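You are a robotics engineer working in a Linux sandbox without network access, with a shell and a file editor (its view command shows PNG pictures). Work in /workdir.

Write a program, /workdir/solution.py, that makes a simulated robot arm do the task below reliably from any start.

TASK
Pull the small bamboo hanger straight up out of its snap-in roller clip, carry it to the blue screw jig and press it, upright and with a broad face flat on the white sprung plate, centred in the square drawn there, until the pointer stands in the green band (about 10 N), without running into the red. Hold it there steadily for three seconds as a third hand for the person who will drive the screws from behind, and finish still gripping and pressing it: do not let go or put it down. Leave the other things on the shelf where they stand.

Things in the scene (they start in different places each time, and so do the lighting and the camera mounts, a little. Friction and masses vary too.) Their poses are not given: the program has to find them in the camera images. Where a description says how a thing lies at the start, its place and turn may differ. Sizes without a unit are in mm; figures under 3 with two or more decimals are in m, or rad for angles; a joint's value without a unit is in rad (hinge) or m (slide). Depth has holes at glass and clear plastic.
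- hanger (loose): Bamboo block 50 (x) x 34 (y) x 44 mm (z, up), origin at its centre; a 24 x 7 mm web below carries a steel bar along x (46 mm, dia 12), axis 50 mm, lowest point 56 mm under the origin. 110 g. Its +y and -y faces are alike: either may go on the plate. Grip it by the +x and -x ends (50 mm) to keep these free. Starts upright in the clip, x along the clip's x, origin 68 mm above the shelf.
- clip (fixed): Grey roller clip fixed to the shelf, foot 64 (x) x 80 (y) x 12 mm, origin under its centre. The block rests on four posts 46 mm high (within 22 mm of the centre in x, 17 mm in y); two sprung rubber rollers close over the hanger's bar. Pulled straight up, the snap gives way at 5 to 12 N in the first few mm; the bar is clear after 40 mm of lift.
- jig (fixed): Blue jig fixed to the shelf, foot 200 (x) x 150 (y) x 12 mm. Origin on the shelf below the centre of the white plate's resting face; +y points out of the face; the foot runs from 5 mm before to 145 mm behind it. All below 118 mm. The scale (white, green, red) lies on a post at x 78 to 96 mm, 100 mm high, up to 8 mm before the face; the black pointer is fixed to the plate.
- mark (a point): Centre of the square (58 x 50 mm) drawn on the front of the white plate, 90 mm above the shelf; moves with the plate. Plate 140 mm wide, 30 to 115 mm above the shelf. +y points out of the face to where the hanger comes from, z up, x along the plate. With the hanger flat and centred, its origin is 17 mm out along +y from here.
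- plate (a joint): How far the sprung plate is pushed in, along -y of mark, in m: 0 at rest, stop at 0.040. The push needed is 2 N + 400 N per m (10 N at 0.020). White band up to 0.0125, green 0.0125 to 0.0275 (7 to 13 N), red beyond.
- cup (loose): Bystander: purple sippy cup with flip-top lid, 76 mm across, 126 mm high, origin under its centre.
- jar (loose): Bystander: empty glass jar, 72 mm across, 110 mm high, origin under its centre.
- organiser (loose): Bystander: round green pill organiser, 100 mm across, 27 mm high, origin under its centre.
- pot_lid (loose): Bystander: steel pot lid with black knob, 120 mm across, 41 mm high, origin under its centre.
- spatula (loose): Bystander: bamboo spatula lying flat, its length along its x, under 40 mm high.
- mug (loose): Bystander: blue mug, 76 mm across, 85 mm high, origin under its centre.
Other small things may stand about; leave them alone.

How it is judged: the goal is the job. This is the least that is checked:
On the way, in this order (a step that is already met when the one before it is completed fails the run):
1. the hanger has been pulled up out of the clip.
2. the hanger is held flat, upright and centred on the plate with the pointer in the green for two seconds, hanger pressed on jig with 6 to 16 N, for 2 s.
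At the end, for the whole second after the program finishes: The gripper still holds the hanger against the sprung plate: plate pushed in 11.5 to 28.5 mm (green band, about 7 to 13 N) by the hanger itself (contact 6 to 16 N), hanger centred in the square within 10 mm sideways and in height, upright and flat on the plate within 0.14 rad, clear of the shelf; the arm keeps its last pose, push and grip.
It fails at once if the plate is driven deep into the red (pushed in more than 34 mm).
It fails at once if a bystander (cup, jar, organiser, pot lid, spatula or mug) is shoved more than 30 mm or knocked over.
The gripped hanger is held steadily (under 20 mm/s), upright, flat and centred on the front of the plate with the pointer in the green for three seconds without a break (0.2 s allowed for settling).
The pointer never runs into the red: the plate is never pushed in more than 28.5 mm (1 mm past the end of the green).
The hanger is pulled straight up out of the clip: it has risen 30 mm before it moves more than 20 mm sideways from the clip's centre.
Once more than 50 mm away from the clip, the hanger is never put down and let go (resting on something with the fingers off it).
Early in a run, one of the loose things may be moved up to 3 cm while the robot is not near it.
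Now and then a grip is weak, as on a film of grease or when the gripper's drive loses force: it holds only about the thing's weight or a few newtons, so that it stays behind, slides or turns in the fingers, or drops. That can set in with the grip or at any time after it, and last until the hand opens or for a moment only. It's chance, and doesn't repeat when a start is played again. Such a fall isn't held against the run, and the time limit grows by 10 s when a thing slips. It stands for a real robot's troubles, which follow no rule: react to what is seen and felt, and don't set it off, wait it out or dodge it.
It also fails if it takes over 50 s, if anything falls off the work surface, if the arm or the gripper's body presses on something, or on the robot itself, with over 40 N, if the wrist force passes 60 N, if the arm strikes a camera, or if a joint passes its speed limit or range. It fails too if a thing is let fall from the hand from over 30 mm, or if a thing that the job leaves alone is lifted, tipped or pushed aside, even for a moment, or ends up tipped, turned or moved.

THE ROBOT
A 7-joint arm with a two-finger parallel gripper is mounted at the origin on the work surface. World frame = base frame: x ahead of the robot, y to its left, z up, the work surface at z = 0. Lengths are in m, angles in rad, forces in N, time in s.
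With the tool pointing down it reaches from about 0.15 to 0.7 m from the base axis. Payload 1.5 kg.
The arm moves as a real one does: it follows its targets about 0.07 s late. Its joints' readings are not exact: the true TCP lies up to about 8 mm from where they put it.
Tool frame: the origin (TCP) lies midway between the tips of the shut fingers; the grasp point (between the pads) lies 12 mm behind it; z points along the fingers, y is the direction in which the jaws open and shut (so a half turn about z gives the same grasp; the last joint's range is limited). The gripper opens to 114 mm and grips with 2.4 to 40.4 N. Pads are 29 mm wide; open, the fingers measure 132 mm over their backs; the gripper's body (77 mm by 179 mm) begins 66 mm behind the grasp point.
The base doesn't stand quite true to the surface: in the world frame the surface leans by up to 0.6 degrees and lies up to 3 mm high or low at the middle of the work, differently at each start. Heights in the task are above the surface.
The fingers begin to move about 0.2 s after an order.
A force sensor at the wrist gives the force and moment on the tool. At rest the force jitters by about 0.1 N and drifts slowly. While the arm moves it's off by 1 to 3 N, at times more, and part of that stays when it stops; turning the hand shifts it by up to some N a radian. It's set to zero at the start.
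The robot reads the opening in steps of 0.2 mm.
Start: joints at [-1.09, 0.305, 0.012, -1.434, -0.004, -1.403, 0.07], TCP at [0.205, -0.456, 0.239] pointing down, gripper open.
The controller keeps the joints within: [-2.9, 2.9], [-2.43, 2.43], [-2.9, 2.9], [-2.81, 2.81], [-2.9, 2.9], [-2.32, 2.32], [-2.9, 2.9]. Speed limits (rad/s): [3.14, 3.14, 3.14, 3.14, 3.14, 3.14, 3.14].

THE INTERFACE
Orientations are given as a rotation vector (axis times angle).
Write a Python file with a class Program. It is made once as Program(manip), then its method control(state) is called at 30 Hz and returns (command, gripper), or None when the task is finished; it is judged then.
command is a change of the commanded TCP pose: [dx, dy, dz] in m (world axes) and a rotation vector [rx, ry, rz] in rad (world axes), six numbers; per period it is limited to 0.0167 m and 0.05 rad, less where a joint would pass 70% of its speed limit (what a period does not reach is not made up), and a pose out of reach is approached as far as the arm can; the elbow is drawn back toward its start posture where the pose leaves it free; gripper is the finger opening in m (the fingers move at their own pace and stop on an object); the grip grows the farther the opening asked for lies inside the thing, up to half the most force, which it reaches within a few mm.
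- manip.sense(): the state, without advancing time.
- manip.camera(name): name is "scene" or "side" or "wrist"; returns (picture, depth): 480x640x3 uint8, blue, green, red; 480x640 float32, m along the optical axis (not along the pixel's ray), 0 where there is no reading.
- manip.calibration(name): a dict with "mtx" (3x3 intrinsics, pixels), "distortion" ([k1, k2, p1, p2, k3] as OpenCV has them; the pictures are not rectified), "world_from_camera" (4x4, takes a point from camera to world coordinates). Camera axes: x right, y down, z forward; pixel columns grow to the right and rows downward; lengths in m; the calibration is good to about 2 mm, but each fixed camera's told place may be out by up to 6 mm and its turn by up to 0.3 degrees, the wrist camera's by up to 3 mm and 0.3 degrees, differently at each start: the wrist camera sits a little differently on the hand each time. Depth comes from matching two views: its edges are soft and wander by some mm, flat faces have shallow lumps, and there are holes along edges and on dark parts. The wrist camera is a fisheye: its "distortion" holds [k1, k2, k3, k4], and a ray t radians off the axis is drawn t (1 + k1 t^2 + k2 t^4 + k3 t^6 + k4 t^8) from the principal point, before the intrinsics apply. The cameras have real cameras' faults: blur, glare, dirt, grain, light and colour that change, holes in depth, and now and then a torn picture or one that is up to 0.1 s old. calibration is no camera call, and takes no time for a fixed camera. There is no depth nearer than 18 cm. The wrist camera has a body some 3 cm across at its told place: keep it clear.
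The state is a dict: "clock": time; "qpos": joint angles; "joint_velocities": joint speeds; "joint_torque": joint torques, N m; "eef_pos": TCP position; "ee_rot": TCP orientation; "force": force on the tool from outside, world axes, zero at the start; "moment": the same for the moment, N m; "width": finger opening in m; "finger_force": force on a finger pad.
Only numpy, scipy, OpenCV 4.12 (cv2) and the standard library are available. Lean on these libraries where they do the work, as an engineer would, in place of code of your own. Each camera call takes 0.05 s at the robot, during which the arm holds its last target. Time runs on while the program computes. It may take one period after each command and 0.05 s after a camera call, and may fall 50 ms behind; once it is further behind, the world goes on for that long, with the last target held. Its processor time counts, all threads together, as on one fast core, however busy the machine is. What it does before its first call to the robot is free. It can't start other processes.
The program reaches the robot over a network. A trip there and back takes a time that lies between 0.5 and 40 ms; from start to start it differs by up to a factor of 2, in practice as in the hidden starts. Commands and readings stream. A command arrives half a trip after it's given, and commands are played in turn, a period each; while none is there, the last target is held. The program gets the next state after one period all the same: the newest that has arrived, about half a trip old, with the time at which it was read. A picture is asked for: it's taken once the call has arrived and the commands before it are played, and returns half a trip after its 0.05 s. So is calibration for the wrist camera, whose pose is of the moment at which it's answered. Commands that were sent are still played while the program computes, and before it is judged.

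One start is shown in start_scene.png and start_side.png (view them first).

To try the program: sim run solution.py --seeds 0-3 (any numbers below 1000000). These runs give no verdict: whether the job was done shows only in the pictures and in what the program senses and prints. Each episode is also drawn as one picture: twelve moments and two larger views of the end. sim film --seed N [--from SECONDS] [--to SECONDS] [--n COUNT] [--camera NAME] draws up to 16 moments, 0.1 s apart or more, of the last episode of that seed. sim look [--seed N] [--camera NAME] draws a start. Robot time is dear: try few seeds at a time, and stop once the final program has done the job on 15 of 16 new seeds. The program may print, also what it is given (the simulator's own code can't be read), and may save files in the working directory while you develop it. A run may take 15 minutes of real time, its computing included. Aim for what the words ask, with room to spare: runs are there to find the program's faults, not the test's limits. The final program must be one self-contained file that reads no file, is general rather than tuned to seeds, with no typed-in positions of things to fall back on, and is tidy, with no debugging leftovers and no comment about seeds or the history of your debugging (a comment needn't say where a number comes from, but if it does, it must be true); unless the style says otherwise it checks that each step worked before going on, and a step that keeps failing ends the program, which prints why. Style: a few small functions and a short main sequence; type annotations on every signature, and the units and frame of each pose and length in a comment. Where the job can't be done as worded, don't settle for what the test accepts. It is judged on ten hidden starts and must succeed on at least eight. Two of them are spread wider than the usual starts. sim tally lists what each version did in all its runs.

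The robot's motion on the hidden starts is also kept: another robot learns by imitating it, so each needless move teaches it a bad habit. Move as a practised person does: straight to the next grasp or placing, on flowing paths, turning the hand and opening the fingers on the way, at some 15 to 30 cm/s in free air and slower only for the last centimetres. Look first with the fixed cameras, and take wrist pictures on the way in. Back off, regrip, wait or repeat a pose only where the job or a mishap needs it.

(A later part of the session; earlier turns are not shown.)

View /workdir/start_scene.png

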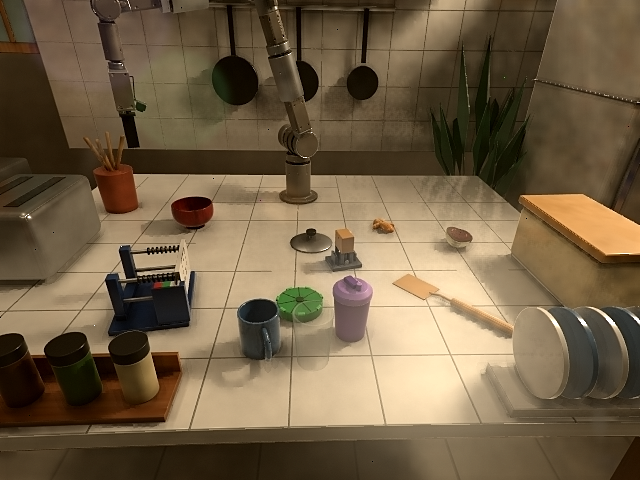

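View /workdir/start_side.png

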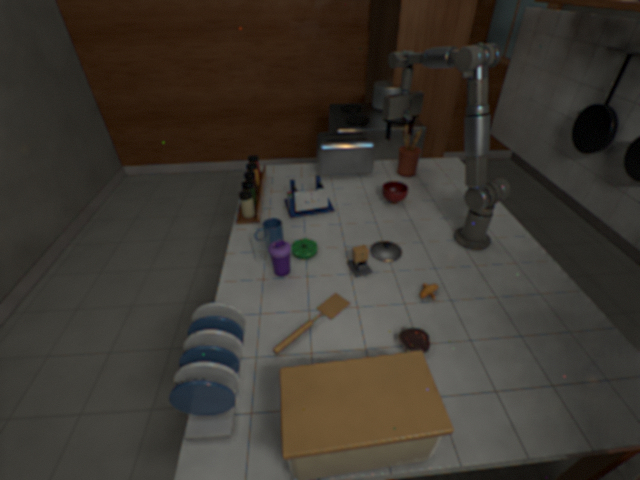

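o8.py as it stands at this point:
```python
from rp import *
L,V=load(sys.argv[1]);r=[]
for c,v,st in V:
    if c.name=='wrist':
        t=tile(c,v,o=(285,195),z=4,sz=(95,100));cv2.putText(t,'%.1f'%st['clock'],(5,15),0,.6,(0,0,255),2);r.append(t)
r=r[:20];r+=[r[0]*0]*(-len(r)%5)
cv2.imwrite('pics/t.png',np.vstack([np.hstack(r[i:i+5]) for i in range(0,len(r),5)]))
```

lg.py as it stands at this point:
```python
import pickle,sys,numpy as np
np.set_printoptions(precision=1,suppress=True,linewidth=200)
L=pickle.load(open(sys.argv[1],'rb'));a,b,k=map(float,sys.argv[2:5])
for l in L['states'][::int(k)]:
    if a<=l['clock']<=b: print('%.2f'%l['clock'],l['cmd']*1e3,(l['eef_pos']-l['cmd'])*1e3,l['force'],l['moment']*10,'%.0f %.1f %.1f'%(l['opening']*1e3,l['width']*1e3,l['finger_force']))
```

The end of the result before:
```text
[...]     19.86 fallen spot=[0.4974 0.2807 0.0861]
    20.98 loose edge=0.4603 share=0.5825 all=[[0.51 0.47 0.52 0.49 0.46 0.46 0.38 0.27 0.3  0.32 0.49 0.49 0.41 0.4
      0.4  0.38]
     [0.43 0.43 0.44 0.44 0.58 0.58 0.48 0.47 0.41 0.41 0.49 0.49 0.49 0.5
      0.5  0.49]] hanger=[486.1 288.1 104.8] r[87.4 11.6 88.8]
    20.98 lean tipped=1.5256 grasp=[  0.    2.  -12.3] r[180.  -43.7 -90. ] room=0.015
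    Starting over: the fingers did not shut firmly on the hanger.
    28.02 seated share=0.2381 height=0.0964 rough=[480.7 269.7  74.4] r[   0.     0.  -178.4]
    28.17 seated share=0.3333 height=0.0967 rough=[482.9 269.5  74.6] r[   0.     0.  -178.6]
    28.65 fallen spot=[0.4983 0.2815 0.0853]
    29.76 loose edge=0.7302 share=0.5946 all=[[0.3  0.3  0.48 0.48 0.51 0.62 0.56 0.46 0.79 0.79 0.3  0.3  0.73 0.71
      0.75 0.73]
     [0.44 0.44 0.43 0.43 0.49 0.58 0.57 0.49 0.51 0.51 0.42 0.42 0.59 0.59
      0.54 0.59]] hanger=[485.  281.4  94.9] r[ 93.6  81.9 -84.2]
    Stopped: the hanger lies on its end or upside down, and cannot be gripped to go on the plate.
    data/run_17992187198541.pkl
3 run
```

```bash
cd /workdir; python3 o8.py data/run_17992187504717.pkl; cp pics/t.png pics/a.png; python3 o8.py data/run_17992187198541.pkl; python3 -c "
import cv2,numpy as np
cv2.imwrite('pics/t.png',np.vstack([cv2.imread('pics/a.png'),cv2.imread('pics/t.png')]))"; python3 lg.py data/run_17992187504717.pkl 14.2 17.4 2 | cut -c1-110; python3 lg.py data/run_17992187504717.pkl 24 25.6 3| cut -c1-110;  python3 lg.py data/run_17992187198541.pkl 15.3 18.2 2| cut -c1-110; sim film --seed 23 --from 16 --to 19 --n 12
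```

View /workdir/pics/t.png

```text
14.20 [624.2 224.7  67.8] [-0.3  0.3  2.4] [-0.1 -0.4 -1.1] [-0.1  0.3 -0.2] 30 50.1 20.0
14.27 [624.2 224.7  66.1] [0.4 0.6 4. ] [-0.2 -0.3 -1.4] [-0.1  0.4 -0.1] 30 50.1 20.0
14.33 [624.2 224.7  64.5] [1.4 0.8 5.6] [-0.3 -0.5 -0.9] [-0.5  0.5 -0.2] 30 50.1 20.0
14.40 [624.2 224.7  62.8] [1.6 0.6 6.4] [-0.3 -0.5 -1.1] [-0.6  0.3 -0.1] 30 50.1 20.0
14.47 [624.2 224.7  61.1] [1.5 0.7 7.2] [-0.4 -0.4 -1. ] [-0.5  0.5 -0.2] 30 50.1 20.0
14.53 [624.2 224.7  59.5] [1.5 0.5 7.4] [-0.4 -0.8 -0.1] [-0.7  0.8 -0. ] 30 50.1 20.0
14.60 [624.2 224.7  57.8] [1.7 0.6 7.2] [-0.4 -0.   1.5] [0.1 0.7 0. ] 30 50.1 20.0
14.67 [624.2 224.7  56.1] [1.7 0.6 6.8] [-0.4 -0.2  1.7] [ 0.1  0.5 -0.2] 30 50.1 20.0
14.73 [624.2 224.7  54.5] [1.5 0.4 6. ] [-0.1 -0.2  0.6] [-0.1  0.  -0.2] 30 50.1 20.0
14.80 [624.2 224.7  52.8] [1.4 0.2 5.2] [ 0.3 -0.2  0.7] [-0.2 -0.3 -0.2] 30 50.1 20.0
14.87 [624.2 224.7  51.1] [ 1.4 -0.1  4.6] [ 0.4 -0.4  1.3] [-0.3 -0.4 -0.3] 30 50.1 20.0
14.93 [624.2 224.7  49.5] [ 1.4 -0.1  4.2] [ 0.3 -0.3  1. ] [-0.3 -0.3 -0.2] 30 50.1 20.0
15.00 [624.2 224.7  47.8] [ 1.4 -0.1  3.8] [ 0.2 -0.8  0.9] [-0.4 -0.5 -0.2] 30 50.1 20.0
15.07 [624.2 224.7  46.1] [ 1.4 -0.2  3.6] [ 0.3 -0.6  0.9] [-0.4 -0.3 -0.2] 30 50.1 20.0
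15.13 [624.2 224.7  46.1] [ 1.4 -0.2  1.8] [ 0.1 -0.3  1. ] [-0.3 -0.4 -0.2] 30 50.1 20.0
15.28 [624.2 224.7  44.5] [ 1.4 -0.2  2.4] [ 0.3 -0.3  0.4] [-0.5 -0.6 -0.2] 30 50.1 20.0
15.35 [624.2 224.7  42.8] [ 1.4 -0.2  3.7] [ 0.4 -0.4  1.2] [-0.5 -0.8 -0.1] 30 50.1 20.0
15.42 [624.2 224.7  41.1] [ 1.3 -0.5  3.7] [ 0.1 -0.3  1.3] [-0.5 -1.  -0.2] 30 50.1 20.0
15.48 [624.2 224.7  39.5] [ 1.2 -0.7  3.6] [ 0.3 -0.4  1.2] [-0.6 -1.2 -0.2] 30 50.1 20.0
15.55 [624.2 224.7  37.8] [ 1.1 -0.8  3.5] [ 0.6 -0.1  0.9] [-0.6 -1.3 -0.2] 30 50.1 20.0
15.62 [624.2 224.7  36.1] [ 1.1 -0.9  3.5] [ 0.4 -0.6  0.7] [-0.8 -1.4 -0.2] 30 50.1 20.0
15.68 [624.2 224.7  34.5] [ 1.  -0.9  3.5] [ 0.3 -0.4  0.6] [-0.8 -1.4 -0.3] 30 50.1 20.0
15.75 [624.2 224.7  32.8] [ 1.  -1.   3.4] [ 0.5 -0.6  1. ] [-0.8 -1.3 -0.2] 30 50.1 20.0
15.82 [624.2 224.7  31.1] [ 0.7 -0.9  3.3] [ 0.2 -0.3  0.7] [-0.5 -1.  -0.1] 30 50.1 20.0
15.88 [624.2 224.7  29.5] [ 0.7 -0.8  3.3] [ 0.5 -0.7  0.9] [-0.6 -1.  -0.1] 30 50.1 20.0
15.95 [624.2 224.7  27.8] [ 0.7 -0.9  3.3] [ 0.4 -0.3  0.9] [-0.6 -1.  -0.3] 30 50.1 20.0
16.02 [624.2 224.7  26.1] [ 0.7 -0.8  3.4] [ 0.7 -0.5  0.8] [-0.6 -1.1 -0.2] 30 50.1 20.0
16.08 [624.2 224.7  24.5] [ 0.8 -0.6  3.5] [ 0.9 -0.6  0.8] [-0.5 -1.4 -0.2] 30 50.1 20.0
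16.15 [624.2 224.7  22.8] [ 0.9 -0.5  3.6] [ 1.1 -0.7  0.9] [-0.6 -1.7 -0.2] 30 50.1 20.0
16.22 [624.2 224.7  21.1] [ 0.9 -0.3  3.6] [ 1.  -0.4  1. ] [-0.5 -1.7 -0.1] 30 50.1 20.0
16.28 [624.2 224.7  19.5] [ 0.8 -0.2  3.6] [ 0.9 -0.6  0.9] [-0.5 -1.8 -0.2] 30 50.1 20.0
16.35 [624.2 224.7  17.8] [ 0.7 -0.1  3.5] [ 1.1 -0.4  0.9] [-0.5 -1.7 -0.2] 30 50.1 20.0
16.42 [624.2 224.7  16.1] [ 0.6 -0.1  3.5] [ 0.7 -0.6  1. ] [-0.4 -1.8 -0.1] 30 50.1 20.0
16.48 [624.2 224.7  14.5] [ 0.5 -0.   3.5] [ 1.1 -0.4  1. ] [-0.5 -1.8 -0.1] 30 50.1 20.0
16.55 [624.2 224.7  14.5] [0.5 0.  1.8] [ 1.1 -0.6  0.7] [-0.4 -1.7 -0.1] 78 50.1 0.5
16.62 [624.2 224.7  14.5] [0.3 0.1 0.8] [ 1.  -0.3  0.5] [-0.3 -1.8 -0.1] 78 50.1 0.5
16.68 [624.2 224.7  14.5] [0.2 0.1 0.8] [ 0.8 -0.3  0.5] [-0.3 -1.5 -0.2] 78 50.1 0.5
16.75 [624.2 224.7  14.5] [-0.2  0.2  0.7] [ 0.4 -0.3  0.1] [ 0.1 -0.1 -0. ] 78 51.5 0.1
16.82 [624.2 224.7  14.6] [-2.1 -0.3  0.3] [ 0.5 -0.1 -0.2] [ 0.   0.2 -0.1] 78 57.1 0.0
16.88 [624.2 224.7  16. ] [-2.  -0.3 -1.2] [ 0.3 -0.3 -0.4] [-0.1 -0.1 -0.1] 78 64.3 0.0
16.95 [624.2 224.7  19.7] [-1.7 -0.2 -4.9] [-0.2 -0.1  0.2] [ 0.   0.1 -0.1] 78 71.7 0.0
17.02 [624.2 224.7  26. ] [ -3.   -1.  -10.9] [-0.1 -0.  -0.6] [-0.1  0.1 -0.1] 78 76.3 0.0
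17.08 [624.2 224.7  34.9] [ -3.5  -1.3 -17.3] [-0.  -0.4 -1.4] [ 0.1 -0.1 -0.1] 78 77.7 0.0
17.15 [624.2 224.7  46.2] [ -2.6  -1.5 -21.1] [-0.9 -0.3 -0.5] [-0.1  0.5 -0.2] 78 78.0 0.0
17.22 [624.2 224.7  60.1] [ -0.5  -1.5 -23.1] [-0.2 -0.6 -0.8] [-0.1  0.1 -0.1] 78 78.0 0.0
17.28 [624.2 224.7  76.3] [  0.5  -1.3 -25.3] [ 0.4  0.4 -0.4] [-0.   0.1 -0.1] 78 78.0 0.0
17.35 [624.2 224.7  93.9] [  0.9  -1.  -27. ] [ 0.3  0.4 -0.6] [ 0.   0.2 -0.1] 78 78.0 0.0
24.08 [663.2 305.   95.3] [-125.8  -22.1   -3.9] [-0.9 -1.1  2.8] [ 2.5 -1.9  0.3] 78 78.0 0.0
24.18 [658.4 294.5  83.8] [-122.9  -16.3   -3.6] [-0.2  0.4  0.1] [ 4.3 -2.7 -0. ] 78 78.0 0.0
24.28 [653.  282.4  70.4] [-119.5  -12.6    0.4] [-0.6  0.2  0.2] [ 4.2 -2.8  0.1] 78 78.0 0.0
24.38 [648.3 271.9  58.9] [-117.3  -12.6    1.5] [-0.7  0.7 -0.1] [ 4.2 -2.7  0.1] 78 78.0 0.0
24.48 [644.8 264.   50.3] [-114.6  -15.7    1.4] [ 0.2 -1.  -0.3] [ 3.6 -3.2  0.8] 78 78.0 0.0
24.58 [642.4 258.9  44.7] [-113.9  -15.5    0.7] [-0.6 -0.2 -0.7] [ 4.4 -3.   0.2] 78 78.0 0.0
24.68 [641.4 256.5  42. ] [-112.8  -16.4    1.1] [-0.6 -0.2 -0.6] [ 4.3 -3.   0.2] 30 78.0 0.0
24.78 [641.1 255.9  41.4] [-111.1  -16.1    3.9] [-0.2  0.1 -0.6] [ 4.7 -3.1  0.3] 30 78.0 0.0
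24.88 [641.1 255.9  41.3] [-109.   -13.1    6.3] [-0.5 -0.4  0. ] [ 4.2 -2.8  0.3] 30 74.2 0.0
24.98 [641.1 255.9  41.3] [-107.   -10.     4.9] [-0.6 -0.1  0.1] [ 4.3 -2.7  0.2] 30 64.0 0.0
25.08 [641.1 255.9  41.3] [-104.7   -7.4    3.1] [-0.8 -0.2  0.2] [ 4.4 -2.6  0.2] 30 52.7 0.0
25.18 [641.1 255.9  41.3] [-102.8   -5.     1.4] [-0.3  0.3 -0.4] [ 4.7 -3.   0.3] 30 41.5 0.0
25.28 [641.1 255.9  41.3] [-103.1   -4.1    1.3] [-0.4 -0.  -0.2] [ 4.4 -2.7  0.1] 30 32.0 0.0
25.38 [641.1 255.9  41.3] [-103.5   -3.6    1.1] [-0.5  0.1 -0.1] [ 4.5 -2.7  0.1] 30 30.2 0.0
25.48 [641.1 255.9  41.3] [-103.6   -4.2    0.8] [-0.6  0.1 -0. ] [ 4.4 -2.7  0.2] 30 29.9 0.0
25.58 [641.1 255.9  41.3] [-103.1   -5.4    0.4] [-0.8  0.2 -0.3] [ 4.5 -2.7  0.2] 30 29.9 0.0
15.32 [481.  281.8  66.4] [0.4 0.2 3.2] [ 0.1  0.2 -0.8] [-0.1  0.1 -0. ] 30 50.1 20.0
15.39 [481.  281.8  64.7] [0.9 0.6 3.5] [ 0.1 -0.1 -1.1] [-0.1  0.2  0. ] 30 50.1 20.0
15.46 [481.  281.8  63. ] [1.9 1.3 4. ] [ 0.2  0.5 -1.1] [ 0.  -0.   0.1] 30 50.1 20.0
15.53 [481.  281.8  61.4] [2.5 1.7 4.4] [ 0.3  0.3 -0.7] [ 0.1 -0.   0. ] 30 50.1 20.0
15.59 [481.  281.8  59.7] [2.7 1.7 4.2] [ 0.6  0.1 -0.3] [-0.4 -0.1  0.1] 30 50.1 20.0
15.66 [481.  281.8  58. ] [2.5 1.3 4.2] [0.4 0.1 0.6] [-0.1 -0.   0. ] 30 50.1 20.0
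15.72 [481.  281.8  56.4] [2.5 1.3 4.2] [ 0.4 -0.1  0.8] [-0.  -0.2 -0. ] 30 50.1 20.0
15.79 [481.  281.8  54.7] [2.5 1.4 4. ] [0.3 0.1 1.3] [-0.1 -0.2 -0. ] 30 50.1 20.0
15.86 [481.  281.8  53. ] [2.5 1.5 3.8] [ 0.3 -0.   1.2] [-0.  -0.2  0. ] 30 50.1 20.0
15.93 [481.  281.8  51.4] [2.5 1.4 3.6] [0.7 0.3 0.7] [ 0.  -1.3  0. ] 30 50.1 20.0
15.99 [481.  281.8  49.7] [2.5 1.1 3.5] [1.2 0.3 0.9] [ 0.2 -1.9 -0. ] 30 50.1 20.0
16.06 [481.  281.8  48. ] [2.5 0.5 3.5] [1.1 0.4 1.1] [ 0.5 -2.1  0.1] 30 50.1 20.0
16.12 [481.  281.8  46.4] [ 2.6 -0.1  3.4] [0.9 0.2 1.2] [ 0.6 -2.   0. ] 30 50.1 20.0
16.19 [481.  281.8  45.5] [ 2.6 -0.9  2.4] [1.1 0.4 0.7] [ 0.6 -1.8  0.1] 30 50.1 20.0
16.34 [481.  281.8  44.7] [ 2.5 -0.8  1.6] [1.8 0.2 1. ] [-0.3 -3.5 -0. ] 30 50.1 20.0
16.41 [481.  281.8  43. ] [ 2.5 -0.8  3.2] [ 1.7 -0.   1.7] [-0.3 -3.3  0.1] 30 50.1 20.0
16.48 [481.  281.8  41.4] [ 2.5 -0.5  3.6] [ 2.2 -0.   1.7] [-0.1 -3.8 -0.1] 30 50.1 20.0
16.54 [481.  281.8  39.7] [ 2.4 -0.5  3.6] [ 2. -0.  2.] [ 0.  -3.9  0.1] 30 50.1 20.0
16.61 [481.  281.8  38. ] [ 2.3 -0.5  3.5] [ 2.1 -0.1  1.8] [ 0.1 -3.9 -0. ] 30 50.1 20.0
16.68 [481.  281.8  36.4] [ 1.8 -0.1  3.3] [1.8 0.3 1.8] [ 0.2 -3.7  0. ] 30 50.1 20.0
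16.74 [481.  281.8  34.7] [1.1 0.5 3.1] [1.5 0.  1.9] [ 0.2 -3.6  0.1] 30 50.1 20.0
16.81 [481.  281.8  33. ] [-0.1  1.5  2.8] [1.2 1.  1.5] [ 0.8 -2.7 -0.1] 30 50.1 20.0
16.88 [481.  281.8  31.4] [-0.3  1.9  2.7] [1.7 0.7 1.3] [ 1.2 -2.5  0. ] 30 50.1 20.0
16.94 [481.  281.8  29.7] [-0.7  1.9  2.5] [1.2 0.3 0.9] [ 1.  -1.8 -0.1] 30 50.1 20.0
17.01 [481.  281.8  28. ] [-0.8  1.5  2.3] [1.  0.1 0.9] [ 0.5 -1.6 -0.1] 30 50.1 20.0
17.07 [481.  281.8  26.4] [-0.8  1.   2.3] [0.5 0.3 0.4] [ 0.3 -1.1  0. ] 30 50.1 20.0
17.14 [481.  281.8  24.7] [-0.7  0.7  2.2] [0.4 0.2 0.3] [ 0.1 -0.6 -0. ] 30 50.1 20.0
17.21 [481.  281.8  23. ] [-0.7  0.6  2.2] [0.3 0.1 0. ] [ 0.  -0.1 -0. ] 30 49.9 20.0
17.27 [481.  281.8  21.4] [-0.5  0.5  2.3] [ 0.1  0.1 -0.1] [ 0.  -0.   0.1] 30 49.9 20.0
17.34 [481.  281.8  19.7] [-0.2  0.6  2.4] [-0.1  0.2 -0.2] [0.  0.  0.1] 30 49.9 20.0
17.41 [481.  281.8  18. ] [-0.   0.7  2.6] [-0.2  0.2 -0.1] [-0.   0.1 -0. ] 30 49.9 20.0
17.48 [481.  281.8  16.4] [0.  0.7 2.7] [0.1 0.1 0.2] [-0.   0.1  0. ] 30 49.9 20.0
17.54 [481.  281.8  14.7] [0.1 0.8 2.8] [0.1 0.4 0. ] [-0.   0.1  0.1] 30 49.9 20.0
17.61 [481.  281.8  13.9] [0.1 1.  2. ] [-0.   0.3 -0.1] [0.  0.1 0. ] 78 49.9 0.0
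17.68 [481.  281.8  13.9] [0.  1.2 0.5] [ 0.1  0.3 -0.5] [ 0.1 -0.1  0.1] 78 49.9 0.0
17.74 [481.  281.8  13.9] [-0.2  1.1  0.3] [0.1 0.3 0.1] [-0.   0.1 -0. ] 78 49.9 0.0
17.81 [481.  281.8  13.9] [-0.3  1.2  0.3] [ 0.1  0.3 -0.1] [0.  0.1 0. ] 78 49.9 0.0
17.88 [481.  281.8  13.9] [-0.3  1.4  0.4] [ 0.2  0.3 -0. ] [ 0.1 -0.1  0.1] 78 53.8 0.0
17.94 [481.  281.8  14.4] [-0.4  1.6 -0.2] [ 0.3  0.2 -0. ] [-0.   0.1  0. ] 78 60.6 0.0
18.01 [481.  281.8  16.9] [-0.4  1.6 -2.7] [ 0.3  0.3 -0. ] [-0.2 -0.   0. ] 78 67.7 0.0
18.07 [481.  281.8  22. ] [-0.3  1.1 -7.8] [ 0.1  0.3 -0.1] [ 0.1 -0.  -0. ] 78 74.7 0.0
18.14 [481.  281.8  29.7] [ -2.3  -0.8 -14.2] [-0.2  0.6 -0.5] [ 0.1  0.1 -0. ] 78 77.3 0.0
picture: /workdir/pics/part_2_23.png
```

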